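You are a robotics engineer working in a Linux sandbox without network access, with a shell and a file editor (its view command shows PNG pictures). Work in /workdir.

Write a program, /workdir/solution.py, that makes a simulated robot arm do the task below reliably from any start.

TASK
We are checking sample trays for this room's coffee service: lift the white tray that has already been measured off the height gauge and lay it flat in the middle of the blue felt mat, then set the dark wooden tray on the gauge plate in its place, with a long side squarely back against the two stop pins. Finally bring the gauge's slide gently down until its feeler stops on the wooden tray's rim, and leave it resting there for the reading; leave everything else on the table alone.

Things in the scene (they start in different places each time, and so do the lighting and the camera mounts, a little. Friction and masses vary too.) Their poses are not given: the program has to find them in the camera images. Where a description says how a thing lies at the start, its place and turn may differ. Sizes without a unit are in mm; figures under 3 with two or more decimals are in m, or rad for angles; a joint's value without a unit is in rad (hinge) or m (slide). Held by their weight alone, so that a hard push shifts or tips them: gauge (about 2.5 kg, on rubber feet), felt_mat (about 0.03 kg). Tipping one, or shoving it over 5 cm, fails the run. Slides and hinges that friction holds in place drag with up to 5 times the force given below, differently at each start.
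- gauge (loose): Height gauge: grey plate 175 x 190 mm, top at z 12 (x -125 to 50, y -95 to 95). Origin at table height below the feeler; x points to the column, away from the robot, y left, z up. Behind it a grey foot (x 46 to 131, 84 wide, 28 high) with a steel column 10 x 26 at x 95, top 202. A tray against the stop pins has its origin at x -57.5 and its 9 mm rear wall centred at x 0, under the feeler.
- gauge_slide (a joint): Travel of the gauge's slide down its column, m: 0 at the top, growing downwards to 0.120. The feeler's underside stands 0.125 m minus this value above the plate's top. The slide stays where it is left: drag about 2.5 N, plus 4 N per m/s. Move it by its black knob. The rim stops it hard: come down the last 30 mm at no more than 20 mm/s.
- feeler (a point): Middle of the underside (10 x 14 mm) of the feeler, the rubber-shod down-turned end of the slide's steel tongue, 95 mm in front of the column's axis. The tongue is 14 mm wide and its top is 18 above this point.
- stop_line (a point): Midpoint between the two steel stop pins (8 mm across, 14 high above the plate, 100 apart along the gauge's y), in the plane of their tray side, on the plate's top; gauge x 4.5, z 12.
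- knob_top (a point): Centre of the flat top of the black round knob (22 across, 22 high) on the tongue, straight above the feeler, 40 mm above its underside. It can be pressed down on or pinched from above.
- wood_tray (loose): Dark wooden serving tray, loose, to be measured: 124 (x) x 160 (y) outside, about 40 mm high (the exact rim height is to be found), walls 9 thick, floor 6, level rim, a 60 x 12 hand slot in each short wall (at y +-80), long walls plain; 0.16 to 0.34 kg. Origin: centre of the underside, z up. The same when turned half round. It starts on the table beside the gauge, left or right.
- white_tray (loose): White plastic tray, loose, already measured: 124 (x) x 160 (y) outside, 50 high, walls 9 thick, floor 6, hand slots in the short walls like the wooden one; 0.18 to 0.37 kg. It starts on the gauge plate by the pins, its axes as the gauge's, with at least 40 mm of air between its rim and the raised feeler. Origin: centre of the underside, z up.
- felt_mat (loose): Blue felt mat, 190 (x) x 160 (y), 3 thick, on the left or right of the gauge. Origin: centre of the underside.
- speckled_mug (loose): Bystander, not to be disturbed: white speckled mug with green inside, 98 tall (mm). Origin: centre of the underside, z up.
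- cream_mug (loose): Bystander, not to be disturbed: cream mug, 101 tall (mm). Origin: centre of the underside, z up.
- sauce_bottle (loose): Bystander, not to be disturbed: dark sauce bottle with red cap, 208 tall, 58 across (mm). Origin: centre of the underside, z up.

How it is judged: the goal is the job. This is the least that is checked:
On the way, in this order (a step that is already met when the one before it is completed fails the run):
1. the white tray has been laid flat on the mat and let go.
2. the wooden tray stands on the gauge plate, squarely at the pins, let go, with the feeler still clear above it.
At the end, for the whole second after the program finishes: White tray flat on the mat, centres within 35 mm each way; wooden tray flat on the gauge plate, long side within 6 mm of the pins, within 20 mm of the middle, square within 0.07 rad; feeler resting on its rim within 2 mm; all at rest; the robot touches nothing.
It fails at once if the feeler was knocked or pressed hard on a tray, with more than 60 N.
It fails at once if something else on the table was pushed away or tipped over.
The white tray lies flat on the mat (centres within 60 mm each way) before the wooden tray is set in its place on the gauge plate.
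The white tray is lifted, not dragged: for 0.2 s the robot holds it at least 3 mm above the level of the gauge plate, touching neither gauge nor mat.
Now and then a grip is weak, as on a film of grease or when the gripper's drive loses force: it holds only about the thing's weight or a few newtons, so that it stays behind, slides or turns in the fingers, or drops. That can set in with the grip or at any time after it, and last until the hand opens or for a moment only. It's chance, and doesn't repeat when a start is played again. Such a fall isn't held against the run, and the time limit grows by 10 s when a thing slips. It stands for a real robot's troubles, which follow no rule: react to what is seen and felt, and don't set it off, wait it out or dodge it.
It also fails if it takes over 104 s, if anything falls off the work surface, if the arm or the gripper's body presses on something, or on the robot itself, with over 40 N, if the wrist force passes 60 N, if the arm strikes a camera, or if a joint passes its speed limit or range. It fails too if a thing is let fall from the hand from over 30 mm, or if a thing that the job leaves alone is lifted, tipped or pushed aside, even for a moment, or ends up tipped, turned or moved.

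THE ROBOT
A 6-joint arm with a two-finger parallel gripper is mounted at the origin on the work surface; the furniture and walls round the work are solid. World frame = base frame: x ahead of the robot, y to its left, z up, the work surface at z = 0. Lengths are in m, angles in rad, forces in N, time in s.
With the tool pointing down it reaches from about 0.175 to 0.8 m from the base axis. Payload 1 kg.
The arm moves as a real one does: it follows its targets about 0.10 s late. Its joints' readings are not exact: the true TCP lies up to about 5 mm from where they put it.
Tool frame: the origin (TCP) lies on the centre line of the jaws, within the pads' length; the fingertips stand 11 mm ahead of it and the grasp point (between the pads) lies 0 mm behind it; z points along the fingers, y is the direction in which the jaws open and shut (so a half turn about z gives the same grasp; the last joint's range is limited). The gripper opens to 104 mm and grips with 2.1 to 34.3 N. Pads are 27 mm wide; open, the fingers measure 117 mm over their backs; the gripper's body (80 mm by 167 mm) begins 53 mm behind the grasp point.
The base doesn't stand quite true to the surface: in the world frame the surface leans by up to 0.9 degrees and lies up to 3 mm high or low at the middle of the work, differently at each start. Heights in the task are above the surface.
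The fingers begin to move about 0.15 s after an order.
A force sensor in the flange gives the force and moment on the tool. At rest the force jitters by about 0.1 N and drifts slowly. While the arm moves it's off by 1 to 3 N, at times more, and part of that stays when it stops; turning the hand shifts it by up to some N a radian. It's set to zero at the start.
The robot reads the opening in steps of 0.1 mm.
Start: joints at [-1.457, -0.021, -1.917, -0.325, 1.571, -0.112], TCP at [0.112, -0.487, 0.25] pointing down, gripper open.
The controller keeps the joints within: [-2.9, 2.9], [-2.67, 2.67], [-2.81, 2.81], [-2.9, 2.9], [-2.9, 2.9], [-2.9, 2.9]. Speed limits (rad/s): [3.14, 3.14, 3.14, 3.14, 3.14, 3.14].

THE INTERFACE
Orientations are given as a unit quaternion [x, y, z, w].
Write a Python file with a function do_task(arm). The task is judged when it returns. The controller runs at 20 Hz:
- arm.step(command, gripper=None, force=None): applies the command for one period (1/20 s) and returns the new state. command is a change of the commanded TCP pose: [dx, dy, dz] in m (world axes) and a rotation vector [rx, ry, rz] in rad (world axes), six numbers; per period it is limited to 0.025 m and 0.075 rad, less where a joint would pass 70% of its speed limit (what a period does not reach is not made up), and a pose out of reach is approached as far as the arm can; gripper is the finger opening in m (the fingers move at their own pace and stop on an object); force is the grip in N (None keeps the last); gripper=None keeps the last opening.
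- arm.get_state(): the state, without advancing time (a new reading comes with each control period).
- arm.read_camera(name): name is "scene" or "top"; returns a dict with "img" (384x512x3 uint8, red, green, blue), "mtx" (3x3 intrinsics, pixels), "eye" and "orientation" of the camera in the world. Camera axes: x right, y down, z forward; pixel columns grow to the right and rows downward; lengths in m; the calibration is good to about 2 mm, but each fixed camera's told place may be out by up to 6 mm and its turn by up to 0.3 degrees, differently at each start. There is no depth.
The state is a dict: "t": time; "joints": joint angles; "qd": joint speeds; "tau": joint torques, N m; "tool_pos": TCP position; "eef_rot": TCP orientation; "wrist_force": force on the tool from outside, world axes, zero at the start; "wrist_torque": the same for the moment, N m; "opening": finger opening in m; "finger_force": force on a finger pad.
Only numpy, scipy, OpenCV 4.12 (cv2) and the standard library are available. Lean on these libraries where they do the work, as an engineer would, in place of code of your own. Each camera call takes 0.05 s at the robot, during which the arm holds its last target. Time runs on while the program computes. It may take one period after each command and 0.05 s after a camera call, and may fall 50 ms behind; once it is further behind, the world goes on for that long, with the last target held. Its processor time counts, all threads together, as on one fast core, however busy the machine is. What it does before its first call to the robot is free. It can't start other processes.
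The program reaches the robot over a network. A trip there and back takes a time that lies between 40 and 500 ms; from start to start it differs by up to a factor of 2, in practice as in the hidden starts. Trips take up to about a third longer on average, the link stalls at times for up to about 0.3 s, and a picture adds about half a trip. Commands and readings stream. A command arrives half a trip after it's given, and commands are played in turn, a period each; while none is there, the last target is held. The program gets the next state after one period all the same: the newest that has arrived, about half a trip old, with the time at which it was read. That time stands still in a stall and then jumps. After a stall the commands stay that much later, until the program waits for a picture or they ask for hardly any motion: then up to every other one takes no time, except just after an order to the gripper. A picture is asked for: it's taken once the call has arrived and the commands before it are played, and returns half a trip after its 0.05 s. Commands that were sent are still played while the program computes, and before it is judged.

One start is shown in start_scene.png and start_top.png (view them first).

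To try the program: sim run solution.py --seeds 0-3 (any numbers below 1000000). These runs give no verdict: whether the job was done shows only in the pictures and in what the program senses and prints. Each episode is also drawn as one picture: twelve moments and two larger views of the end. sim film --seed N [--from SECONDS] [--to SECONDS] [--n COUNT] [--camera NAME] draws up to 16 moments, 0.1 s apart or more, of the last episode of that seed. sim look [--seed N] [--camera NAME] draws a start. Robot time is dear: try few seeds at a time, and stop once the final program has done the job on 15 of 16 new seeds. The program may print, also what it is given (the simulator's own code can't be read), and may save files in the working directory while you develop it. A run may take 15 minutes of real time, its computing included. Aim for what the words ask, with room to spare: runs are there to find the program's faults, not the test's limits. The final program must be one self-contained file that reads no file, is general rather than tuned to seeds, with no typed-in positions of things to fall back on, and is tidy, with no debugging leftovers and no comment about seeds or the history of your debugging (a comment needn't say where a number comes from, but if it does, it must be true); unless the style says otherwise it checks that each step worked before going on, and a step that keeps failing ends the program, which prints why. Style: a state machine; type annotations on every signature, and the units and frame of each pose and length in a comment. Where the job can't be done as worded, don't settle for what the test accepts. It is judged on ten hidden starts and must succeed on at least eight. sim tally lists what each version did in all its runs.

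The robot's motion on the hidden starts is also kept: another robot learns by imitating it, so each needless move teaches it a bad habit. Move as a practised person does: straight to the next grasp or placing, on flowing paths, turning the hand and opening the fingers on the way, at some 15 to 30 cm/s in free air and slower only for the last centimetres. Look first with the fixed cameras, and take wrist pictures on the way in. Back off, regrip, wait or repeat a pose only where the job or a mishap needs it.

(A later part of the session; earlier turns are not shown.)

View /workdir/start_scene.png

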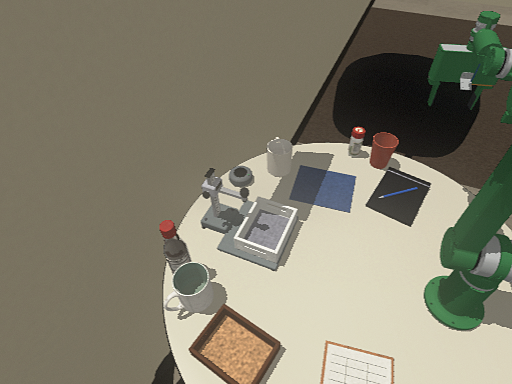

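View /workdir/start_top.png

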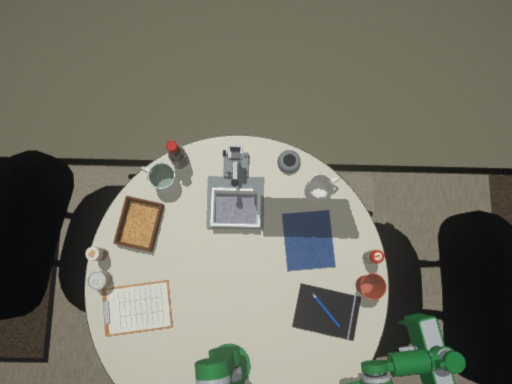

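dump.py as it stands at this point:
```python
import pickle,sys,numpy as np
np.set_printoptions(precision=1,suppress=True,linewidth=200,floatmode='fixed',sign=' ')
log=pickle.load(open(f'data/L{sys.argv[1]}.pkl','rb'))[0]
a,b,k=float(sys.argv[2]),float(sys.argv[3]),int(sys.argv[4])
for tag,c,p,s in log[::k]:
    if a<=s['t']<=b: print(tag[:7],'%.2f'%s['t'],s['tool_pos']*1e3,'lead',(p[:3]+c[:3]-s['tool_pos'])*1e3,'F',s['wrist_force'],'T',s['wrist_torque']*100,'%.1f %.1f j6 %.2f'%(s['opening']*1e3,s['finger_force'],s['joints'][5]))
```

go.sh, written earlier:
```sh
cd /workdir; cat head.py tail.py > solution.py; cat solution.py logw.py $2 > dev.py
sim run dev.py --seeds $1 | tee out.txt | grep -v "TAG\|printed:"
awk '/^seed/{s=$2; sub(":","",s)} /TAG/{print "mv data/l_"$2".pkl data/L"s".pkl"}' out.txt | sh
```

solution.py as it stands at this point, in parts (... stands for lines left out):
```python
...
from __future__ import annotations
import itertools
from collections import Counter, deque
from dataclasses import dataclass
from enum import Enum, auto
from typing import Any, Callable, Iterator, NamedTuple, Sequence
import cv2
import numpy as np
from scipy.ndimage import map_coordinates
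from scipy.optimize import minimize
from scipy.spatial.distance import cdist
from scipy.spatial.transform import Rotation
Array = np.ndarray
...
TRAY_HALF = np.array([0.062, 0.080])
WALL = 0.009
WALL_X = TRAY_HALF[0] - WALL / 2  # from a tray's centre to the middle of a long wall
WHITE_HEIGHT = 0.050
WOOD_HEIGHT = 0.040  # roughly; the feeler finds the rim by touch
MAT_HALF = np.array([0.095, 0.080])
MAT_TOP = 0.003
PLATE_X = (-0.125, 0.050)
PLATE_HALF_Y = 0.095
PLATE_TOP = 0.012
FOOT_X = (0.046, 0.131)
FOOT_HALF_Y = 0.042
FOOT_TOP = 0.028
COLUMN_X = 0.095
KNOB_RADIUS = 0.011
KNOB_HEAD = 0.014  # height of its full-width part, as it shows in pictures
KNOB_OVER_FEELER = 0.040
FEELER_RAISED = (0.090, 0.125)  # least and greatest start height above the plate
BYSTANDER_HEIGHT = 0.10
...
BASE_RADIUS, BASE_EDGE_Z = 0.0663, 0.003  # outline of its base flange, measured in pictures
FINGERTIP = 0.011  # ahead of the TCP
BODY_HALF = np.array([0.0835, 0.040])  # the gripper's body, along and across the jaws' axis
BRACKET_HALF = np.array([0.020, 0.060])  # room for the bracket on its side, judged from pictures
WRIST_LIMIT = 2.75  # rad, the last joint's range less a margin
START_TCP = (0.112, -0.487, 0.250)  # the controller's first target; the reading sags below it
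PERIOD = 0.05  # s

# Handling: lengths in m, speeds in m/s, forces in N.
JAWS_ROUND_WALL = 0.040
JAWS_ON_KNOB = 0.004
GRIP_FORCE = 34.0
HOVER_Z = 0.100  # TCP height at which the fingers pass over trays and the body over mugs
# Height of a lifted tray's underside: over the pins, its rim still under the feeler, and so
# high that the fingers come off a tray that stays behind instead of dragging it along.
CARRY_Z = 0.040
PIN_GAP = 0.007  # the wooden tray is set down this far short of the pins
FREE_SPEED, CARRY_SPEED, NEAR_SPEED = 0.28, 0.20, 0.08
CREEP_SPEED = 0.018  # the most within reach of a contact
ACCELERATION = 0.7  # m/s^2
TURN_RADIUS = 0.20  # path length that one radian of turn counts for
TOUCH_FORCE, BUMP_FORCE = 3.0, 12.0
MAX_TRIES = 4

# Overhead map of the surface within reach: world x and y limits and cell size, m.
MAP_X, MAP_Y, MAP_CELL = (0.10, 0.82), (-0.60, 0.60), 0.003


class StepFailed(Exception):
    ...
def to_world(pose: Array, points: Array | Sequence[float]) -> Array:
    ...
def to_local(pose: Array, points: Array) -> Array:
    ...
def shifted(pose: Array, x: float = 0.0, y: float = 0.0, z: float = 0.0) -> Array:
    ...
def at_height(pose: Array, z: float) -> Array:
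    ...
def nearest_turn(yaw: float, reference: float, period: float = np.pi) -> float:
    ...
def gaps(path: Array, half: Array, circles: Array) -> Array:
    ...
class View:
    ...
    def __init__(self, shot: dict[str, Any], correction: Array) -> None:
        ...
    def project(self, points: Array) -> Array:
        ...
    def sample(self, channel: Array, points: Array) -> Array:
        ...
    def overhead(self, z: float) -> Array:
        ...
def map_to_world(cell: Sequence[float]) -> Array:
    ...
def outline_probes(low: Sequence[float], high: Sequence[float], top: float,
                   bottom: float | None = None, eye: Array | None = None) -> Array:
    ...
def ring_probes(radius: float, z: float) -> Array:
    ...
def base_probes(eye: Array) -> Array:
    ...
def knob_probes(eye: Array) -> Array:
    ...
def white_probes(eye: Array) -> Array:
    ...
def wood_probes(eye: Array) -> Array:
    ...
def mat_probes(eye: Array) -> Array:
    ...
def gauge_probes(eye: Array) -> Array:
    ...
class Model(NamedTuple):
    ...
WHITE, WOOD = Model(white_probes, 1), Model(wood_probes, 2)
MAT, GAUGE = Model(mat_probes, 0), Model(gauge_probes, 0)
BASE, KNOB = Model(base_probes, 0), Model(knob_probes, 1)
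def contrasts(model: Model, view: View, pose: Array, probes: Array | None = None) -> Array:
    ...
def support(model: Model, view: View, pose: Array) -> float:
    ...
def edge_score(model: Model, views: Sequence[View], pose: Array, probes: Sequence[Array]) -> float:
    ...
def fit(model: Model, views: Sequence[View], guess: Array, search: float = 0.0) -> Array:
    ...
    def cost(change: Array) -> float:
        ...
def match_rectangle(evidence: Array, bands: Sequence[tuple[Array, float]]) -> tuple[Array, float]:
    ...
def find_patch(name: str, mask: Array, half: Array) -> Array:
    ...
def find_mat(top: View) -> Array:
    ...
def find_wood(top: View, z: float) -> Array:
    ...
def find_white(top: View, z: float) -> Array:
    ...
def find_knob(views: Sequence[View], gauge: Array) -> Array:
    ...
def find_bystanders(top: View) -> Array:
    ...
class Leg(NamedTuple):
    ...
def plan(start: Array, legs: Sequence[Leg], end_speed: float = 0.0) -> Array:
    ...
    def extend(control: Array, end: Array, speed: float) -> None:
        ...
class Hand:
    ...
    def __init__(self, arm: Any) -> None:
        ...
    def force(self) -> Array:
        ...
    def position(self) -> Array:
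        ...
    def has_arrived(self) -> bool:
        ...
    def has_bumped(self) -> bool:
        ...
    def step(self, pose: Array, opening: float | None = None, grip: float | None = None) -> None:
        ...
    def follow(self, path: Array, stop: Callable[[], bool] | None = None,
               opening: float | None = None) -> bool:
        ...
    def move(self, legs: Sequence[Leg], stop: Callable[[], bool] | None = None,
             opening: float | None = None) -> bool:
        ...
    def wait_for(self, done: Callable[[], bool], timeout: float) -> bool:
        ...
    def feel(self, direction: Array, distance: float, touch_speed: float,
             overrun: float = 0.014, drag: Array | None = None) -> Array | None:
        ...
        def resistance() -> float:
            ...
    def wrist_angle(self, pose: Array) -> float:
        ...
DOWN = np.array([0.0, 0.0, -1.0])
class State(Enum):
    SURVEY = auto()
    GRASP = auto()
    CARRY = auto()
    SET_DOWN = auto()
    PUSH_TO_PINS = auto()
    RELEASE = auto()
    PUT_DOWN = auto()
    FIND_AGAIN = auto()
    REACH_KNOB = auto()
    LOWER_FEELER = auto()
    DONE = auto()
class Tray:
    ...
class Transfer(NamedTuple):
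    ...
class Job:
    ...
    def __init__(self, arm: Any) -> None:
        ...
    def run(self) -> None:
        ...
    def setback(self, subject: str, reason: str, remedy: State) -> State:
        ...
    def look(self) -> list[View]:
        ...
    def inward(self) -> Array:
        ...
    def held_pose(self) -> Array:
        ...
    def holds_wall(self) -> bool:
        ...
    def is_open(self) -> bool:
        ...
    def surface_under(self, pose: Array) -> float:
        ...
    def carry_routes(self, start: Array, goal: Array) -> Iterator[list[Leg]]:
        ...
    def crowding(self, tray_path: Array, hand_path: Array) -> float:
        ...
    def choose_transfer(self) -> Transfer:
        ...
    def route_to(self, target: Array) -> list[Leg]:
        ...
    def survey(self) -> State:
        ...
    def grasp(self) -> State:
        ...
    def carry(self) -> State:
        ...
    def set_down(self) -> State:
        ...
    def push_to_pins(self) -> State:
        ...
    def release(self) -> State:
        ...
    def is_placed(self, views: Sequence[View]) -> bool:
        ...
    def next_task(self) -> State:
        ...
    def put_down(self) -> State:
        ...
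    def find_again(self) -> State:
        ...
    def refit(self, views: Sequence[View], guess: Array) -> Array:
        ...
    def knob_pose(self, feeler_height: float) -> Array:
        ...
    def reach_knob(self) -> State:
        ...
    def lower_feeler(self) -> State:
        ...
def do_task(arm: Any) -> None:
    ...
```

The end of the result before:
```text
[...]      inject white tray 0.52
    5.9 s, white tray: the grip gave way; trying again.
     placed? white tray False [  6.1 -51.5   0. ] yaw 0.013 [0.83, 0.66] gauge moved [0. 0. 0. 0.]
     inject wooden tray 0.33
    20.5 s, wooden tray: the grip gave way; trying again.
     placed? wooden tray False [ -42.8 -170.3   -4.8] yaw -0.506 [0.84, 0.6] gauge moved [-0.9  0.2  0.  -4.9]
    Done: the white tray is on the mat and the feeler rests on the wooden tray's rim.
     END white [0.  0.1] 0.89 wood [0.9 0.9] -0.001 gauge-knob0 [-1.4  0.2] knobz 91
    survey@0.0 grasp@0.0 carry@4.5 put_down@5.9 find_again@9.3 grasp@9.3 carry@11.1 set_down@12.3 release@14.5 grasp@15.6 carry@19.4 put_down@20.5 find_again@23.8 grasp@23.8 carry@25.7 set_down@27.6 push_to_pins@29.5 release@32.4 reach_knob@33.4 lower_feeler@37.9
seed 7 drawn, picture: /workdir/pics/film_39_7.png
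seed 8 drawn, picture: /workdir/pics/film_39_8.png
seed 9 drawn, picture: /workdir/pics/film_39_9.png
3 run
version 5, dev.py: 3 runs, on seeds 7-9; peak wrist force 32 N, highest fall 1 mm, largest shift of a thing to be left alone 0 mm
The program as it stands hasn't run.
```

```bash
cd /workdir; cat > inj2.py <<'E'

_step=_Spy.step
def _inj(s,c,g=None,f=None):
    j=s.job;s.k=s.__dict__.get('k',0)-1
    if s.k==1: g=0.0
    if s.tag=='carry':
        done=s.__dict__.setdefault('done',set());n=s.n=s.n+1
        frac=np.random.default_rng(int(s.shots[0][2]['eye'][0]*1e6)+len(j.tray.name)).uniform(.3,.7)
        if j.tray.name not in done and n>frac*len(j.transfer.path):
            done.add(j.tray.name);g=0.018;s.k=6;print(' inject',j.tray.name,round(frac,2))
    else: s.n=0
    return _step(s,c,g,f)
_Spy.step=_inj
_fa=Job.find_again;_rf=Job.refit
def fa(s):
    s.blind=2 if s.tray is s.white or s.arm.shots[0][2]['eye'][0]*1e5%2<1 else 0
    return _fa(s)
def rf(s,v,g):
    if getattr(s,'blind',0)>0: s.blind-=1;return shifted(g,.04,.04)
    return _rf(s,v,g)
Job.find_again=fa;Job.refit=rf
E
sh go.sh 10-11 inj2.py; sh go.sh 20 inj2.py; sim tally | tail -2; sim film --seed 20 --from 5 --to 15 --n 12
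```

```text
seed 10: ran (50.8 s, 0.28 s of it while the program computed)
  peaks (forces smoothed over 0.04 s; joint_speed as a share of its limit): {'wrist_N': 28.64, 'joint_speed': 0.43}
     inject white tray 0.65
    7.1 s, white tray: the grip gave way; trying again.
     placed? white tray False [-28.2  44.5   0. ] yaw -0.087 [0.94, 0.94] gauge moved [0. 0. 0. 0.]
     inject wooden tray 0.45
    24.7 s, wooden tray: the grip gave way; trying again.
     placed? wooden tray False [-97.9 114.4  -4.8] yaw 0.514 [1.0, 1.0] gauge moved [-0.4  0.1  0.   4.7]
    Done: the white tray is on the mat and the feeler rests on the wooden tray's rim.
     END white [ 2.  -0.1] 0.98 wood [0.7 3.1] 0.005 gauge-knob0 [-0.3  0.5] knobz 93
    survey@0.0 grasp@0.0 carry@5.2 put_down@7.1 find_again@8.3 grasp@10.7 carry@14.4 set_down@15.6 release@18.0 grasp@19.4 carry@23.1 put_down@24.7 find_again@25.9 grasp@28.2 carry@31.8 set_down@33.5 push_to_pins@35.9 release@38.6 reach_knob@40.0 lower_feeler@44.5
seed 11: ran (51.28 s, 0.3 s of it while the program computed)
  peaks (forces smoothed over 0.04 s; joint_speed as a share of its limit): {'wrist_N': 24.71, 'joint_speed': 0.43}
     inject white tray 0.65
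    7.1 s, white tray: the grip gave way; trying again.
     placed? white tray False [ 9.1 54.1  0. ] yaw -0.063 [0.97, 0.99] gauge moved [0. 0. 0. 0.]
     inject wooden tray 0.59
    24.8 s, wooden tray: the grip gave way; trying again.
     placed? wooden tray False [-90.   94.3  -4.8] yaw 0.371 [0.91, 0.99] gauge moved [-0.7 -0.   0.   1.4]
    Done: the white tray is on the mat and the feeler rests on the wooden tray's rim.
     END white [1.8 0.2] 0.98 wood [1.1 2.3] 0.006 gauge-knob0 [ 0.  -1.9] knobz 90
    survey@0.0 grasp@0.0 carry@5.1 put_down@7.1 find_again@8.3 grasp@10.7 carry@13.9 set_down@15.1 release@17.4 grasp@18.7 carry@22.6 put_down@24.8 find_again@26.0 grasp@28.2 carry@31.6 set_down@33.2 push_to_pins@34.3 release@37.7 reach_knob@38.9 lower_feeler@43.6
seed 10 drawn, picture: /workdir/pics/film_41_10.png
seed 11 drawn, picture: /workdir/pics/film_41_11.png
2 run
seed 20: ran (51.03 s, 0.27 s of it while the program computed)
  peaks (forces smoothed over 0.04 s; joint_speed as a share of its limit): {'wrist_N': 14.67, 'joint_speed': 0.41}
     inject white tray 0.36
    6.0 s, white tray: the grip gave way; trying again.
     placed? white tray False [  27.1 -209.5    4.2] yaw -0.268 [0.67, 0.84] gauge moved [0. 0. 0. 0.]
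     inject wooden tray 0.51
    25.5 s, wooden tray: the grip gave way; trying again.
     placed? wooden tray False [-102.4 -162.9  -12. ] yaw -0.427 [1.0, 0.48] gauge moved [ 0.   0.4  0.  -3.2]
    Done: the white tray is on the mat and the feeler rests on the wooden tray's rim.
     END white [-2.8 -5.7] 0.75 wood [-0.2  4.2] -0.001 gauge-knob0 [ 1.3 -2.7] knobz 91
    survey@0.0 grasp@0.0 carry@4.7 put_down@6.0 find_again@9.6 grasp@11.8 carry@14.8 set_down@16.8 release@18.2 grasp@19.2 carry@23.4 put_down@25.5 find_again@26.7 grasp@28.6 carry@31.8 set_down@33.8 push_to_pins@36.1 release@38.6 reach_knob@39.7 lower_feeler@44.9
seed 20 drawn, picture: /workdir/pics/film_42_20.png
1 run
version 6, dev.py: 3 runs, on seeds 10-11,20; peak wrist force 29 N, highest fall 22 mm, largest shift of a thing to be left alone 0 mm
The program as it stands hasn't run.
picture: /workdir/pics/part_0_20.png
```

View /workdir/pics/part_0_20.png

```bash
cd /workdir; python dump.py 11 32.8 35.2 3; python dump.py 20 5.8 9.8 5; sed -n '/^class Hand/,$p' solution.py; awk 'length>110' solution.py
```

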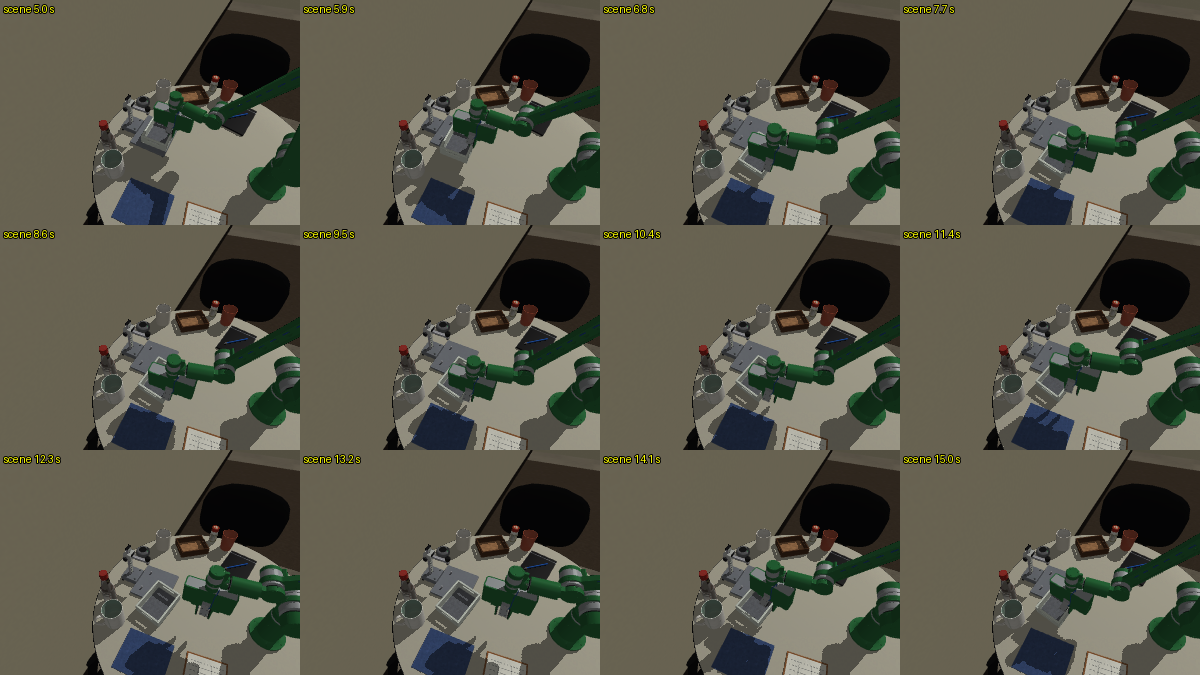

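```text
carry 32.90 [ 356.3   55.4   66.9] lead [ 34.5 -46.6  -2.9] F [ 0.1  0.3 -2.3] T [-1.6 11.6 -0.7] 8.8 33.9 j6 1.50
carry 33.04 [ 365.7   37.4   66.9] lead [ 36.9 -30.6  -9.0] F [-2.1  0.7 -1.7] T [-0.4 11.0 -0.8] 8.8 33.9 j6 1.53
carry 33.19 [ 375.6   19.8   67.1] lead [ 32.6 -13.8 -12.1] F [-0.6  1.0 -1.2] T [-2.6 12.8 -2.1] 8.8 33.9 j6 1.57
set_dow 33.35 [ 387.2    9.3   64.7] lead [ 20.9  -3.3 -12.3] F [-1.3  0.6 -1.1] T [-2.7 12.3 -2.3] 8.8 33.9 j6 1.59
set_dow 33.51 [ 400.0    6.0   58.4] lead [ 8.1 -0.0 -8.3] F [-0.5  0.1 -1.6] T [ 1.6 11.2 -0.3] 8.8 33.9 j6 1.59
set_dow 33.64 [ 406.9    5.1   54.9] lead [ 1.3  0.8 -6.6] F [-0.7 -0.1 -1.9] T [ 0.9  9.0 -0.8] 8.8 33.9 j6 1.59
set_dow 33.75 [ 407.9    5.0   53.3] lead [ 0.2  0.9 -6.7] F [-1.1  0.1 -2.0] T [-0.3 12.5 -1.9] 8.8 33.9 j6 1.59
set_dow 33.93 [ 408.7    5.0   50.8] lead [-0.5  0.9 -5.5] F [-0.7  0.3 -0.9] T [ 1.6 11.6 -0.5] 8.8 33.9 j6 1.59
set_dow 34.09 [ 409.1    5.3   49.1] lead [-1.0  0.7 -4.8] F [-1.1 -0.6 -0.9] T [ 3.1  6.6 -1.6] 8.8 33.9 j6 1.59
set_dow 34.25 [ 410.0    6.1   48.1] lead [-1.9 -0.1 -4.8] F [-1.8 -0.3  2.9] T [21.4  8.3 -0.7] 8.8 33.9 j6 1.58
push_to 34.39 [ 410.3    6.0   47.2] lead [-2.2  0.0  2.0] F [-1.4 -0.3  4.7] T [33.0 -6.0  2.3] 8.8 34.0 j6 1.59
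push_to 34.53 [ 409.7    5.8   45.6] lead [-1.6  0.2  3.6] F [-0.5 -0.5  4.6] T [ 30.8 -25.0  -5.5] 8.8 34.0 j6 1.59
push_to 34.69 [ 410.0    5.6   45.0] lead [-1.8  0.4  4.2] F [-1.8 -0.0  7.8] T [31.0 -1.8 -0.0] 8.8 34.0 j6 1.59
push_to 34.73 [ 409.4    5.8   45.1] lead [-0.4  0.1  4.1] F [ 1.0  0.5  2.9] T [ 32.6 -45.1  -8.1] 8.8 34.0 j6 1.59
push_to 34.98 [ 406.8    5.7   47.1] lead [ 2.6  0.1  2.1] F [-0.4  0.3 -0.2] T [  8.8 -10.8  -3.6] 8.8 34.0 j6 1.59
push_to 35.14 [ 406.8    5.7   47.4] lead [ 3.5 -0.0  1.8] F [-0.3  0.5 -0.9] T [ 4.6  0.1 -0.9] 8.8 34.0 j6 1.59
carry 5.94 [ 391.2   44.4   78.2] lead [-27.9  90.2   0.8] F [ 0.5 -0.3 -2.0] T [ 0.3  9.5 -2.9] 8.8 33.9 j6 1.51
put_dow 6.25 [ 372.7  102.2   79.4] lead [-11.6  42.1  -0.4] F [ 1.7  0.8  1.0] T [ 0.6  0.2 -1.8] 17.9 0.0 j6 1.65
put_dow 6.38 [ 365.5  126.0   79.3] lead [-4.3 18.3 -0.3] F [ 0.9  1.0  0.6] T [ 2.2 -0.3 -2.7] 5.0 0.0 j6 1.71
put_dow 6.74 [ 361.3  143.2   78.8] lead [-0.1  1.2 -2.5] F [ 1.5  0.4 -0.1] T [-7.4 -4.1 -3.5] 0.4 0.0 j6 1.76
put_dow 7.01 [ 361.7  143.3   77.9] lead [-0.5  1.0 -6.1] F [ 0.6  0.5  0.8] T [ 2.1 -0.4 -1.6] 0.4 0.0 j6 1.76
put_dow 7.24 [ 362.2  143.6   74.2] lead [-1.1  0.8 -6.9] F [ 1.3  0.4  0.2] T [ 1.1 -0.0 -0.4] 0.4 0.0 j6 1.76
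put_dow 7.51 [ 361.4  143.8   68.8] lead [-0.2  0.5 -6.0] F [ 0.7  0.6  0.4] T [ 0.7  0.7 -2.2] 0.4 0.0 j6 1.76
put_dow 7.76 [ 361.2  144.0   64.8] lead [-0.0  0.3 -6.5] F [ 1.3  0.5  0.3] T [ 0.6 -0.2 -3.1] 0.4 0.0 j6 1.76
put_dow 7.97 [ 361.1  144.0   61.0] lead [ 0.1  0.3 -7.0] F [ 0.8  0.5  0.3] T [ 0.2 -0.8 -0.8] 0.4 0.0 j6 1.76
put_dow 8.25 [ 361.1  144.0   55.9] lead [ 0.1  0.3 -5.1] F [ 0.9  0.3  0.4] T [ 0.5  0.3 -2.1] 0.4 0.0 j6 1.76
put_dow 8.51 [ 361.1  144.0   52.0] lead [ 0.1  0.3 -3.7] F [ 1.3 -0.0 -0.2] T [ 0.4 -2.2 -1.5] 0.4 0.0 j6 1.76
put_dow 8.74 [ 361.1  144.0   49.3] lead [ 0.1  0.3 -3.6] F [ 0.8  0.5  0.3] T [ 1.6 -0.6 -1.7] 0.4 0.0 j6 1.76
put_dow 9.01 [ 361.1  144.0   46.6] lead [ 0.1  0.3 -2.9] F [ 1.2  0.2  0.2] T [ 0.4  0.2 -1.4] 0.4 0.0 j6 1.76
put_dow 9.25 [ 361.1  144.0   44.2] lead [ 0.1  0.3 -0.5] F [ 0.9  0.6  0.4] T [ 1.4 -0.8 -1.7] 0.4 0.0 j6 1.76
put_dow 9.51 [ 360.6  145.1   43.2] lead [ 0.6 -0.8  0.6] F [ 0.7  1.3  0.7] T [14.4  8.6 -0.7] 18.2 0.4 j6 1.76
class Hand:
    """The arm as a downward-pointing hand. `pose` is the commanded pose, `state` the last reading."""

    def __init__(self, arm: Any) -> None:
        self.arm = arm
        self.state = arm.get_state()
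        jaws = Rotation.from_quat(self.state["eef_rot"]).apply([0, -1, 0])
        self.pose = np.append(START_TCP, np.arctan2(jaws[1], jaws[0]))
        self.droop = np.zeros(3)  # commanded less read position when at rest; world, m
        self.forces: deque[Array] = deque([self.state["wrist_force"]], maxlen=5)
        self.stale_periods = 0

    @property
    def force(self) -> Array:
        """Outside force on the hand, world axes, N."""
        return self.forces[-1]

    @property
    def position(self) -> Array:
        """Where the TCP had got to at the last reading, on the scale of `pose`; world, m."""
        return self.state["tool_pos"] + self.droop

    def has_arrived(self) -> bool:
        """Whether the readings have caught up with the commanded position."""
        return bool(np.linalg.norm(self.pose[:3] - self.position) < 0.003)

    def has_bumped(self) -> bool:
        """Whether the force has jumped within the last two periods."""
        return bool(np.linalg.norm(self.force - np.median(list(self.forces)[:3], axis=0)) > BUMP_FORCE)

    def step(self, pose: Array, opening: float | None = None, grip: float | None = None) -> None:
        """Command `pose` for one period, with a new opening (m) and grip (N) if given."""
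        change = pose - self.pose
        state = self.arm.step([*change[:3], 0.0, 0.0, change[3]], opening, grip)
        self.stale_periods = self.stale_periods + 1 if state["t"] <= self.state["t"] else 0
        self.pose, self.state = pose, state
        self.forces.append(np.asarray(state["wrist_force"]))

    def follow(self, path: Array, stop: Callable[[], bool] | None = None,
               opening: float | None = None) -> bool:
        """Run along a path of poses, setting the opening (m) on the way. True if `stop` ended it."""
        for pose in path:
            self.step(pose, opening)
            opening = None
            if stop is not None and stop():
                return True
        return False

    def move(self, legs: Sequence[Leg], stop: Callable[[], bool] | None = None,
             opening: float | None = None) -> bool:
        """Plan a path from the present pose and follow it."""
        return self.follow(plan(self.pose, legs), stop, opening)

    def wait_for(self, done: Callable[[], bool], timeout: float) -> bool:
        """Hold still until `done`, for at most `timeout` s."""
        return done() or self.follow(np.tile(self.pose, (round(timeout / PERIOD), 1)), done)

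    def feel(self, direction: Array, distance: float, touch_speed: float,
             overrun: float = 0.014, drag: Array | None = None) -> Array | None:
        """Creep along a world unit vector to a contact expected `distance` (m) ahead.

        Contact is a rise of resistance over the usual force on the way, or over `drag` (world, N).
        Slows to `touch_speed` (m/s) on the way and waits while the readings are stalled.
        Returns the pose of contact, which the commands have passed by then, or None if
        nothing is felt up to `overrun` (m) beyond the expected place.
        """
        doubt, slowing = 0.004, 1.2  # m, 1/s
        forces = list(self.forces)

        def resistance() -> float:
            usual = np.median(forces, axis=0) if drag is None else drag
            return float((usual - self.force) @ direction)

        while resistance() < TOUCH_FORCE:
            if distance < -overrun:
                return None
            speed = min(CREEP_SPEED, touch_speed + slowing * max(0.0, distance - doubt))
            advance = speed * PERIOD if self.stale_periods < 2 else 0.0
            distance -= advance
            self.step(self.pose + np.append(advance * direction, 0))
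            forces.append(self.force)
        lead = max(0.0, (self.pose[:3] - self.position) @ direction)
        return self.pose - np.append(lead * direction, 0)

    def wrist_angle(self, pose: Array) -> float:
        """About the angle (rad) that the last joint takes at a hand pose."""
        here = self.state["tool_pos"]
        swing = np.arctan2(pose[1], pose[0]) - np.arctan2(here[1], here[0])
        return float(self.state["joints"][5] + swing - (pose[3] - self.pose[3]))


# ---------------------------------------------------------------- the job

DOWN = np.array([0.0, 0.0, -1.0])


class State(Enum):
    SURVEY = auto()
    GRASP = auto()
    CARRY = auto()
    SET_DOWN = auto()
    PUSH_TO_PINS = auto()
    RELEASE = auto()
    PUT_DOWN = auto()
    FIND_AGAIN = auto()
    REACH_KNOB = auto()
    LOWER_FEELER = auto()
    DONE = auto()


@dataclass
class Tray:
    name: str
    model: Model
    find: Callable[[View, float], Array]
    grip_height: float  # m, of the TCP above the tray's underside
    pose: Array  # where it was last seen
    goal: Array  # pose at which it belongs, with the wall to be held on its -x side
    tolerance: Array  # allowed x, y (m, goal's frame) and yaw (rad) from the goal


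class Transfer(NamedTuple):
    """How a tray is taken and carried."""
    grasp: Array  # hand pose
    hold: Array  # from the tray's origin to the TCP, in the axes of the hand's pose, m
    path: Array  # hand poses, one per period, from the grasp to just over the goal


class Job:
    """The state machine: each state's method acts, checks the result and names the next state."""

    gauge: Array  # pose
    knob: Array  # pose of its top
    mat: Array  # pose
    bystanders: Array  # rows of world x, y and radius, m
    white: Tray
    wood: Tray
    tray: Tray  # the one being moved
    transfer: Transfer  # how it is being moved
    drag: Array  # force read while the slide runs freely; world, N

    def __init__(self, arm: Any) -> None:
        self.arm = arm
        self.hand = Hand(arm)
        self.corrections = {"top": np.zeros(3), "scene": np.zeros(3)}  # world, m
        self.setbacks: Counter[str] = Counter()

    def run(self) -> None:
        actions = {State.SURVEY: self.survey, State.GRASP: self.grasp, State.CARRY: self.carry,
                   State.SET_DOWN: self.set_down, State.PUSH_TO_PINS: self.push_to_pins,
                   State.RELEASE: self.release, State.PUT_DOWN: self.put_down,
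                   State.FIND_AGAIN: self.find_again,
                   State.REACH_KNOB: self.reach_knob, State.LOWER_FEELER: self.lower_feeler}
        state = State.SURVEY
        try:
            while state is not State.DONE:
                state = actions[state]()
        except StepFailed as reason:
            print(f"Stopped in {state.name}: {reason}.")

    def setback(self, subject: str, reason: str, remedy: State) -> State:
        """Report a failed step and go to its remedy, unless it has failed too often."""
        self.setbacks[subject] += 1
        if self.setbacks[subject] >= MAX_TRIES:
            raise StepFailed(f"{subject}: {reason}; giving up after {MAX_TRIES} tries")
        print(f"{self.hand.state['t']:.1f} s, {subject}: {reason}; trying again.")
        return remedy

    def look(self) -> list[View]:
        """Fresh top and scene views."""
        return [View(self.arm.read_camera(name), shift) for name, shift in self.corrections.items()]

    def inward(self) -> Array:
        """World unit vector along the gauge's x axis, towards the pins."""
        return to_world(self.gauge, [1, 0, 0]) - self.gauge[:3]

    def held_pose(self) -> Array:
        """Pose of the tray if it sits in the hand as it was grasped."""
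        return shifted(self.hand.pose, *-self.transfer.hold)

    def holds_wall(self) -> bool:
        """Whether the jaws are shut firmly and flat on a tray's wall."""
        state = self.hand.state
        return abs(state["opening"] - WALL) < 0.002 and state["finger_force"] > GRIP_FORCE / 2

    def is_open(self) -> bool:
        """Whether the jaws have let go of the wall."""
        return self.hand.state["opening"] > JAWS_ROUND_WALL - 0.01

    def surface_under(self, pose: Array) -> float:
        """Height (m) at which the centre of a tray at `pose` comes to rest."""
        signs = np.array([[0, 0], [-1, -1], [-1, 1], [1, -1], [1, 1]])
        points = to_world(pose, np.column_stack([signs * TRAY_HALF, np.zeros(5)]))
        x, y, _ = to_local(self.gauge, points).T
        on_plate = (x > PLATE_X[0]) & (x < PLATE_X[1]) & (np.abs(y) < PLATE_HALF_Y)
        if on_plate.any():
            return PLATE_TOP if on_plate[0] else 0.6 * PLATE_TOP
        return MAT_TOP if np.all(np.abs(to_local(self.mat, points[0])[:2]) < MAT_HALF) else 0.0

    def carry_routes(self, start: Array, goal: Array) -> Iterator[list[Leg]]:
        """Ways for a tray from its pose to just over its goal: straight, or bowed towards the robot."""
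        outward = np.append(-self.inward(), 0)
        gap, run_in = (PIN_GAP, 0.025) if self.tray is self.wood else (0.0, 0.0)  # m
        lift = Leg(at_height(start, CARRY_Z), NEAR_SPEED, 0.008)
        over = Leg(at_height(goal, CARRY_Z) + (gap + run_in) * outward, CARRY_SPEED, 0.015)
        lower = Leg(shifted(goal, z=0.015) + gap * outward, NEAR_SPEED)
        yield [lift, over, lower]
        for bow, turned in itertools.product((0.0, 0.025, 0.05, 0.08), (0.4, 0.1)):  # m, share
            via = lift.end + (over.end - lift.end) * [0.4, 0.4, 0, turned] + bow * outward
            yield [lift, Leg(via, CARRY_SPEED, 0.10), over, lower]

    def crowding(self, tray_path: Array, hand_path: Array) -> float:
        """Penalty, as a time (s), for bringing the tray or the gripper close to anything tall."""
        body = np.minimum(gaps(hand_path, BODY_HALF, self.bystanders),
                          gaps(hand_path, BRACKET_HALF, self.bystanders))
        slide = to_world(self.gauge, [[0, 0, 0], [COLUMN_X, 0, 0]])
        slide[:, 2] = KNOB_RADIUS, FOOT_HALF_Y  # radii
        room = np.concatenate([body, gaps(hand_path, BODY_HALF, slide),
                               gaps(tray_path, TRAY_HALF, np.vstack([self.bystanders, slide[1]]))])
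        return float(np.sum(0.2 * ((0.035 - room).clip(0) / 0.01) ** 3))

    def choose_transfer(self) -> Transfer:
        """The wall to hold and the route that are quickest while keeping clear of tall things."""
        tray, hand = self.tray, self.hand
        options = []
        for half_turns, side in itertools.product((-1, 0, 1), (-1, 1)):
            yaw = nearest_turn(tray.pose[3], hand.pose[3]) + half_turns * np.pi
            start = np.append(tray.pose[:3], yaw)
            goal = np.append(tray.goal[:3], nearest_turn(tray.goal[3] + (side > 0) * np.pi, yaw, 2 * np.pi))
            hold = np.array([side * WALL_X, 0, tray.grip_height])
            if max(abs(hand.wrist_angle(shifted(pose, *hold))) for pose in (start, goal)) > WRIST_LIMIT:
                continue
            turn_time = abs(yaw - hand.pose[3]) * TURN_RADIUS / FREE_SPEED
            for legs in self.carry_routes(start, goal):
                tray_path = plan(start, legs, CREEP_SPEED)
                hand_path = np.array([shifted(pose, *hold) for pose in tray_path])
                cost = turn_time + PERIOD * len(hand_path) + self.crowding(tray_path, hand_path)
                options.append((cost, Transfer(shifted(start, *hold), hold, hand_path)))
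        if not options:
            raise StepFailed(f"the wrist cannot turn to the {tray.name}")
        return min(options, key=lambda option: option[0])[1]

    def route_to(self, target: Array) -> list[Leg]:
        """Legs that take the empty hand down onto a grasp pose, passing in front of the knob."""
        start = self.hand.pose
        descent = [Leg(shifted(target, z=0.025), FREE_SPEED), Leg(target, NEAR_SPEED)]
        aside = np.linalg.norm((target - start) * [1, 1, 0, TRAY_HALF[1]])  # m, counting the turn
        if aside < 0.008:  # the fingers already straddle the wall
            return descent[1:]
        if aside < 0.08 and start[2] > target[2] + 0.027:  # close by, fingertips above the rim
            return [Leg(shifted(target, z=0.038), CARRY_SPEED, 0.008)] + descent
        legs = [Leg(at_height(start, HOVER_Z), FREE_SPEED, 0.03)] if start[2] < HOVER_Z - 0.005 else []
        (x0, y0, _), (x1, y1, _) = to_local(self.gauge, np.array([start[:3], target[:3]]))
        lane = -0.15  # gauge x, m
        if y0 * y1 < 0 and min(abs(y0), abs(y1)) > 0.05 and x0 + (x1 - x0) * y0 / (y0 - y1) > lane:
            yaw = start[3] + (target[3] - start[3]) * y0 / (y0 - y1)
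            legs.append(Leg(np.append(to_world(self.gauge, [lane, 0, HOVER_Z]), yaw), FREE_SPEED, 0.08))
        return legs + [Leg(at_height(target, HOVER_Z + 0.01), FREE_SPEED, 0.03)] + descent

    def survey(self) -> State:
        """Correct both cameras on the robot's own base, then find everything."""
        views = top, scene = self.look()
        told = [view.eye for view in views]
        for view in views:
            view.eye = view.eye - fit(BASE, [view], np.zeros(4), 0.015)[:3]
        try:
            from_top = find_white(top, PLATE_TOP)
            sightings = [from_top, fit(WHITE, [scene], from_top, 0.012)]
            white = np.mean(sightings, axis=0)
            for view, sighting in zip(views, sightings):
                view.eye = view.eye + (white - sighting)[:3]
            self.mat, wood = find_mat(top), find_wood(top, 0.0)
        except StepFailed as reason:
            return self.setback("survey", str(reason), State.SURVEY)

        white[3] = nearest_turn(white[3], np.arctan2(white[1], white[0]))
        self.knob = find_knob(views, shifted(white, WALL_X + 0.002, 0, -PLATE_TOP))
        self.gauge = fit(GAUGE, views, at_height(self.knob, 0.0))
        if min(support(KNOB, top, self.knob), support(GAUGE, top, self.gauge)) < 0.45:
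            return self.setback("survey", "no gauge is seen round the white tray", State.SURVEY)
        self.corrections = {name: view.eye - eye for name, view, eye in zip(self.corrections, views, told)}

        self.bystanders = find_bystanders(top)
        on_mat = np.array([*self.mat[:2], MAT_TOP, nearest_turn(self.mat[3], white[3], np.pi / 2)])
        at_pins = shifted(self.gauge, -WALL_X, 0, PLATE_TOP)
        self.white = Tray("white tray", WHITE, find_white, 0.039, white, on_mat,
                          np.array([0.015, 0.015, 0.2]))
        self.wood = Tray("wooden tray", WOOD, find_wood, 0.028, wood, at_pins,
                         np.array([0.004, 0.012, 0.04]))
        self.tray = self.white
        return State.GRASP

    def grasp(self) -> State:
        """Straddle a long wall of the tray and pinch it."""
        hand = self.hand
        self.transfer = self.choose_transfer()
        legs = self.route_to(self.transfer.grasp)
        free = hand.force[2]
        if hand.move(legs, lambda: hand.force[2] - free > BUMP_FORCE, JAWS_ROUND_WALL):
            return self.setback(self.tray.name, "the fingers met something", State.PUT_DOWN)
        hand.step(hand.pose, 0.0, GRIP_FORCE)
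        if not hand.wait_for(self.holds_wall, 1.6):
            return self.setback(self.tray.name, "no firm grip on its wall", State.PUT_DOWN)
        hand.droop = hand.pose[:3] - hand.state["tool_pos"]
        return State.CARRY

    def carry(self) -> State:
        """Lift the tray and bring it low over its goal, turning it about its own centre."""
        hand = self.hand
        if hand.follow(self.transfer.path, lambda: hand.has_bumped() or not self.holds_wall()):
            reason = "it bumped into something" if self.holds_wall() else "the grip gave way"
            return self.setback(self.tray.name, reason, State.PUT_DOWN)
        return State.SET_DOWN

    def set_down(self) -> State:
        """Lower the tray until the mat or the plate bears it."""
        hand = self.hand
        contact = hand.feel(DOWN, self.held_pose()[2] - self.tray.goal[2], 0.006)
        if contact is None:
            return self.setback(self.tray.name, "nothing was felt to bear it", State.PUT_DOWN)
        hand.step(contact)
        return State.RELEASE if self.tray is self.white else State.PUSH_TO_PINS

    def push_to_pins(self) -> State:
        """Slide the wooden tray back, with its weight just taken, until the pins stop it."""
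        hand = self.hand
        relief = 0.001  # m
        loaded, touched = hand.force[2], hand.state["t"]
        hand.step(shifted(hand.pose, z=relief))
        hand.wait_for(lambda: hand.state["t"] > touched + 0.3 and hand.force[2] < loaded, 0.8)
        contact = hand.feel(self.inward(), PIN_GAP, 0.005)
        if contact is None:
            return self.setback(self.tray.name, "the pins were not felt", State.PUT_DOWN)
        hand.step(shifted(contact, z=-relief))
        return State.RELEASE

    def release(self) -> State:
        """Let go, and see while the fingers open whether the tray lies where it belongs."""
        hand, tray = self.hand, self.tray
        hand.step(hand.pose, JAWS_ROUND_WALL)
        views = self.look()
        if not hand.wait_for(self.is_open, 2.0):
            raise StepFailed("the fingers do not open")
        tray.pose = self.refit(views, tray.goal)
        if not self.is_placed(views):
            return self.setback(tray.name, "it is not seen in its place", State.FIND_AGAIN)
        return self.next_task()

    def is_placed(self, views: Sequence[View]) -> bool:
        """Whether the tray shows at its last fitted pose, and that pose is its goal."""
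        tray = self.tray
        if tray is self.wood:
            self.gauge = fit(GAUGE, views, self.gauge)
            tray.goal = shifted(self.gauge, -WALL_X, 0, PLATE_TOP)
        error = np.append(to_local(tray.goal, tray.pose[:3])[:2],
                          nearest_turn(tray.pose[3] - tray.goal[3], 0.0))
        seen = max(support(tray.model, view, tray.pose) for view in views)
        is_flat = self.surface_under(tray.pose) == tray.goal[2]
        return bool(seen > 0.45 and is_flat and np.all(np.abs(error) < tray.tolerance))

    def next_task(self) -> State:
        """What follows once the present tray is in its place."""
        if self.tray is self.white:
            self.tray = self.wood
            return State.GRASP
        return State.REACH_KNOB

    def put_down(self) -> State:
        """After a mishap: lower what is still between the fingers to the surface, and let go."""
        hand = self.hand
        hand.wait_for(hand.has_arrived, 0.5)
        held = self.held_pose()
        height = held[2] - self.surface_under(held)
        if WALL / 2 < hand.state["opening"] < JAWS_ROUND_WALL - 0.002:
            contact = hand.feel(DOWN, height, 0.010, overrun=0.002)
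            if contact is not None:
                hand.step(contact)
        hand.step(hand.pose, JAWS_ROUND_WALL)
        if not hand.wait_for(self.is_open, 2.0):
            raise StepFailed("the fingers do not open")
        return State.FIND_AGAIN

    def find_again(self) -> State:
        """Look for the tray where it lay and under the hand; else draw back and search the table."""
        hand, tray = self.hand, self.tray
        views = self.look()
        held = self.held_pose()
        sighting = max((self.refit(views, guess) for guess in (tray.pose, held)),
                       key=lambda pose: support(tray.model, views[0], pose))
        if support(tray.model, views[0], sighting) < 0.65:
            reach = np.linalg.norm(held[:2])
            lookout = np.array([*held[:2] * max(0.27, reach - 0.20) / reach, HOVER_Z + 0.01, held[3]])
            hand.move([Leg(at_height(hand.pose, lookout[2]), FREE_SPEED, 0.025), Leg(lookout, FREE_SPEED)])
            views = self.look()
            sighting = self.refit(views, tray.find(views[0], self.surface_under(held)))
        tray.pose = sighting
        if tray is self.white:  # a sliding tray can shove the light mat
            mat = fit(MAT, views[:1], self.mat, 0.045)
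            if support(MAT, views[0], mat) > max(0.45, support(MAT, views[0], self.mat) + 0.15):
                self.mat, tray.goal[:2] = mat, mat[:2]
        return self.next_task() if self.is_placed(views) else State.GRASP

    def refit(self, views: Sequence[View], guess: Array) -> Array:
        """Pose of the tray, resting on what is under it, near a guessed pose."""
        return fit(self.tray.model, views, at_height(guess, self.surface_under(guess)), 0.009)

    def knob_pose(self, feeler_height: float) -> Array:
        """Hand pose with the fingertips on the knob, for a feeler height (m) above the plate.

        The jaws lie across the gauge, so that the body and its bracket stay clear of the column.
        """
        z = PLATE_TOP + feeler_height + KNOB_OVER_FEELER + FINGERTIP
        return np.array([*self.gauge[:2], z, self.gauge[3] + np.pi / 2])

    def reach_knob(self) -> State:
        """Go over to the knob, closing the fingers, and press the slide most of the way down."""
        hand = self.hand
        raised = self.knob[2] - PLATE_TOP - KNOB_OVER_FEELER
        above = self.knob_pose(raised + 0.025)
        path = plan(hand.pose, [Leg(at_height(hand.pose, above[2]), FREE_SPEED, 0.04),
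                                Leg(above, FREE_SPEED, 0.015),
                                Leg(self.knob_pose(raised + 0.008), NEAR_SPEED),
                                Leg(self.knob_pose(WOOD_HEIGHT + 0.040), 0.03),
                                Leg(self.knob_pose(WOOD_HEIGHT + 0.022), CREEP_SPEED)], CREEP_SPEED)
        clear_of_tray = int(np.argmax(path[:, 2] > HOVER_Z))
        free = hand.force[2]
        hand.follow(path[:clear_of_tray])
        if hand.follow(path[clear_of_tray:], lambda: hand.force[2] - free > 2 * BUMP_FORCE, JAWS_ON_KNOB):
            hand.move([Leg(shifted(hand.pose, z=0.03), CARRY_SPEED)])
            raise StepFailed("the slide is blocked well above the rim")
        self.drag = np.median(hand.forces, axis=0)
        return State.LOWER_FEELER

    def lower_feeler(self) -> State:
        """Press on gently until the rim stops the feeler, then lift the hand off."""
        hand = self.hand
        on_rim = self.knob_pose(WOOD_HEIGHT)
        contact = hand.feel(DOWN, hand.pose[2] - on_rim[2], 0.004, drag=self.drag)
        # The readings lag: those that come in while lifting off show whether the stop was solid.
        peak = hand.force[2]
        for pose in plan(hand.pose, [Leg(shifted(hand.pose, z=0.04), CARRY_SPEED)]):
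            hand.step(pose)
            peak = max(peak, hand.force[2])
        hand.wait_for(hand.has_arrived, 1.0)
        if contact is None:
            raise StepFailed("the feeler did not meet the rim")
        if peak - self.drag[2] < 1.5 * TOUCH_FORCE or contact[2] - on_rim[2] > 0.012:
            return self.setback("feeler", "no solid stop at the rim's height", State.LOWER_FEELER)
        print("Done: the white tray is on the mat and the feeler rests on the wooden tray's rim.")
        return State.DONE


def do_task(arm: Any) -> None:
    """Entry point."""
    Job(arm).run()
```

```bash
cd /workdir; python - <<'E'
s=open('tail.py').read()
def rep(a,b):
    global s
    assert a in s,a
    s=s.replace(a,b)
rep('''        hand.wait_for(hand.has_arrived, 0.5)
''','''        is_empty = hand.wait_for(lambda: hand.state["opening"] < WALL / 2, 0.5)
''')
rep('''if WALL / 2 < hand.state["opening"] < JAWS_ROUND_WALL - 0.002:''','''if not is_empty and hand.state["finger_force"] > 0.2:''')
rep('''    def wait_for(''','''    def back_off(self) -> None:
        """After a bump, return to just above the place last read, which the commands have passed."""
        self.move([Leg(np.append(self.position + [0, 0, 0.003], self.pose[3]), FREE_SPEED)])

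    def wait_for(''')
rep('''            return self.setback(self.tray.name, "the fingers met''','''            hand.back_off()
            return self.setback(self.tray.name, "the fingers met''')
rep('''        if hand.follow(self.transfer.path, lambda: hand.has_bumped() or not self.holds_wall()):
            reason = "it bumped into something" if self.holds_wall() else "the grip gave way"
            return self.setback(self.tray.name, reason, State.PUT_DOWN)
        return State.SET_DOWN
''','''        if not hand.follow(self.transfer.path, lambda: hand.has_bumped() or not self.holds_wall()):
            return State.SET_DOWN
        if hand.has_bumped():
            hand.back_off()
            return self.setback(self.tray.name, "it bumped into something", State.PUT_DOWN)
        return self.setback(self.tray.name, "the grip gave way", State.PUT_DOWN)
''')
rep('''    def run(self) -> None:
''','''    def run(self) -> None:
        """Step through the states until the job is done or a step has failed for good."""
''')
rep("class Tray:\n",'class Tray:\n    """A tray to be moved, and what is known of it."""\n')
rep("class State(Enum):\n",'class State(Enum):\n    """Steps of the job. PUT_DOWN and FIND_AGAIN are entered only after a mishap."""\n')
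rep("    find: Callable[[View, float], Array]\n","    find: Callable[[View, float], Array]  # top view, height it stands at (m) -> pose\n")
rep('''                   State.FIND_AGAIN: self.find_again,
                   State.REACH_KNOB: self.reach_knob, State''','''                   State.FIND_AGAIN: self.find_again, State.REACH_KNOB: self.reach_knob,
                   State''')
rep('''find_white, 0.039, white, on_mat,
                          np.array([0.015, 0.015, 0.2]))''','find_white, WHITE_GRIP, white, on_mat, WHITE_TOLERANCE)')
rep('''find_wood, 0.028, wood, at_pins,
                         np.array([0.004, 0.012, 0.04]))''','find_wood, WOOD_GRIP, wood, at_pins, WOOD_TOLERANCE)')
open('tail.py','w').write(s)
h=open('head.py').read()
h=h.replace("MAX_TRIES = 4",'''MAX_TRIES = 5

# How far a tray may be seen from its goal: x, y (m, the goal's frame) and yaw (rad).
WHITE_TOLERANCE = np.array([0.015, 0.015, 0.20])
WOOD_TOLERANCE = np.array([0.004, 0.012, 0.04])''').replace("GRIP_FORCE = 34.0\n","GRIP_FORCE = 34.0\nWHITE_GRIP, WOOD_GRIP = 0.039, 0.028  # TCP above the tray's underside\n")
open('head.py','w').write(h)
E
cat head.py tail.py > solution.py; python mock.py 1 | wc -l; sim run solution.py --seeds 100-107 | tee f1.txt
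```

```text
0
seed 100: ran (32.57 s, 0.23 s of it while the program computed)
  peaks (forces smoothed over 0.04 s; joint_speed as a share of its limit): {'wrist_N': 15.48, 'joint_speed': 0.43}
  printed:
    Done: the white tray is on the mat and the feeler rests on the wooden tray's rim.
seed 101: ran (32.58 s, 0.23 s of it while the program computed)
  peaks (forces smoothed over 0.04 s; joint_speed as a share of its limit): {'wrist_N': 29.17, 'joint_speed': 0.43}
  printed:
    Done: the white tray is on the mat and the feeler rests on the wooden tray's rim.
seed 102: ran (34.67 s, 0.22 s of it while the program computed)
  peaks (forces smoothed over 0.04 s; joint_speed as a share of its limit): {'wrist_N': 16.69, 'joint_speed': 0.43}
  printed:
    Done: the white tray is on the mat and the feeler rests on the wooden tray's rim.
seed 103: ran (33.78 s, 0.23 s of it while the program computed)
  peaks (forces smoothed over 0.04 s; joint_speed as a share of its limit): {'wrist_N': 15.05, 'joint_speed': 0.41}
  printed:
    Done: the white tray is on the mat and the feeler rests on the wooden tray's rim.
seed 104: ran (39.12 s, 0.23 s of it while the program computed)
  peaks (forces smoothed over 0.04 s; joint_speed as a share of its limit): {'wrist_N': 31.98, 'joint_speed': 0.42}
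  printed:
    5.9 s, white tray: the grip gave way; trying again.
    Done: the white tray is on the mat and the feeler rests on the wooden tray's rim.
seed 105: ran (32.42 s, 0.26 s of it while the program computed)
  peaks (forces smoothed over 0.04 s; joint_speed as a share of its limit): {'wrist_N': 33.27, 'joint_speed': 0.4}
  printed:
    Done: the white tray is on the mat and the feeler rests on the wooden tray's rim.
seed 106: ran (33.72 s, 0.24 s of it while the program computed)
  peaks (forces smoothed over 0.04 s; joint_speed as a share of its limit): {'wrist_N': 20.77, 'joint_speed': 0.43}
  printed:
    Done: the white tray is on the mat and the feeler rests on the wooden tray's rim.
seed 107: ran (32.85 s, 0.25 s of it while the program computed)
  peaks (forces smoothed over 0.04 s; joint_speed as a share of its limit): {'wrist_N': 25.26, 'joint_speed': 0.41}
  printed:
    Done: the white tray is on the mat and the feeler rests on the wooden tray's rim.
seed 100 drawn, picture: /workdir/pics/film_50_100.png
seed 101 drawn, picture: /workdir/pics/film_50_101.png
seed 102 drawn, picture: /workdir/pics/film_50_102.png
seed 103 drawn, picture: /workdir/pics/film_50_103.png
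seed 104 drawn, picture: /workdir/pics/film_50_104.png
seed 105 drawn, picture: /workdir/pics/film_50_105.png
seed 106 drawn, picture: /workdir/pics/film_50_106.png
seed 107 drawn, picture: /workdir/pics/film_50_107.png
8 run
Traceback (most recent call last):
  File "/workdir/mock.py", line 36, in <module>
    j.survey=survey;j.run()
                    ~~~~~^^
  File "/workdir/solution.py", line 579, in run
    state = actions[state]()
  File "/workdir/solution.py", line 861, in lower_feeler
    contact = hand.feel(DOWN, hand.pose[2] - on_rim[2], 0.004, drag=self.drag)
TypeError: feel() got an unexpected keyword argument 'drag'
```

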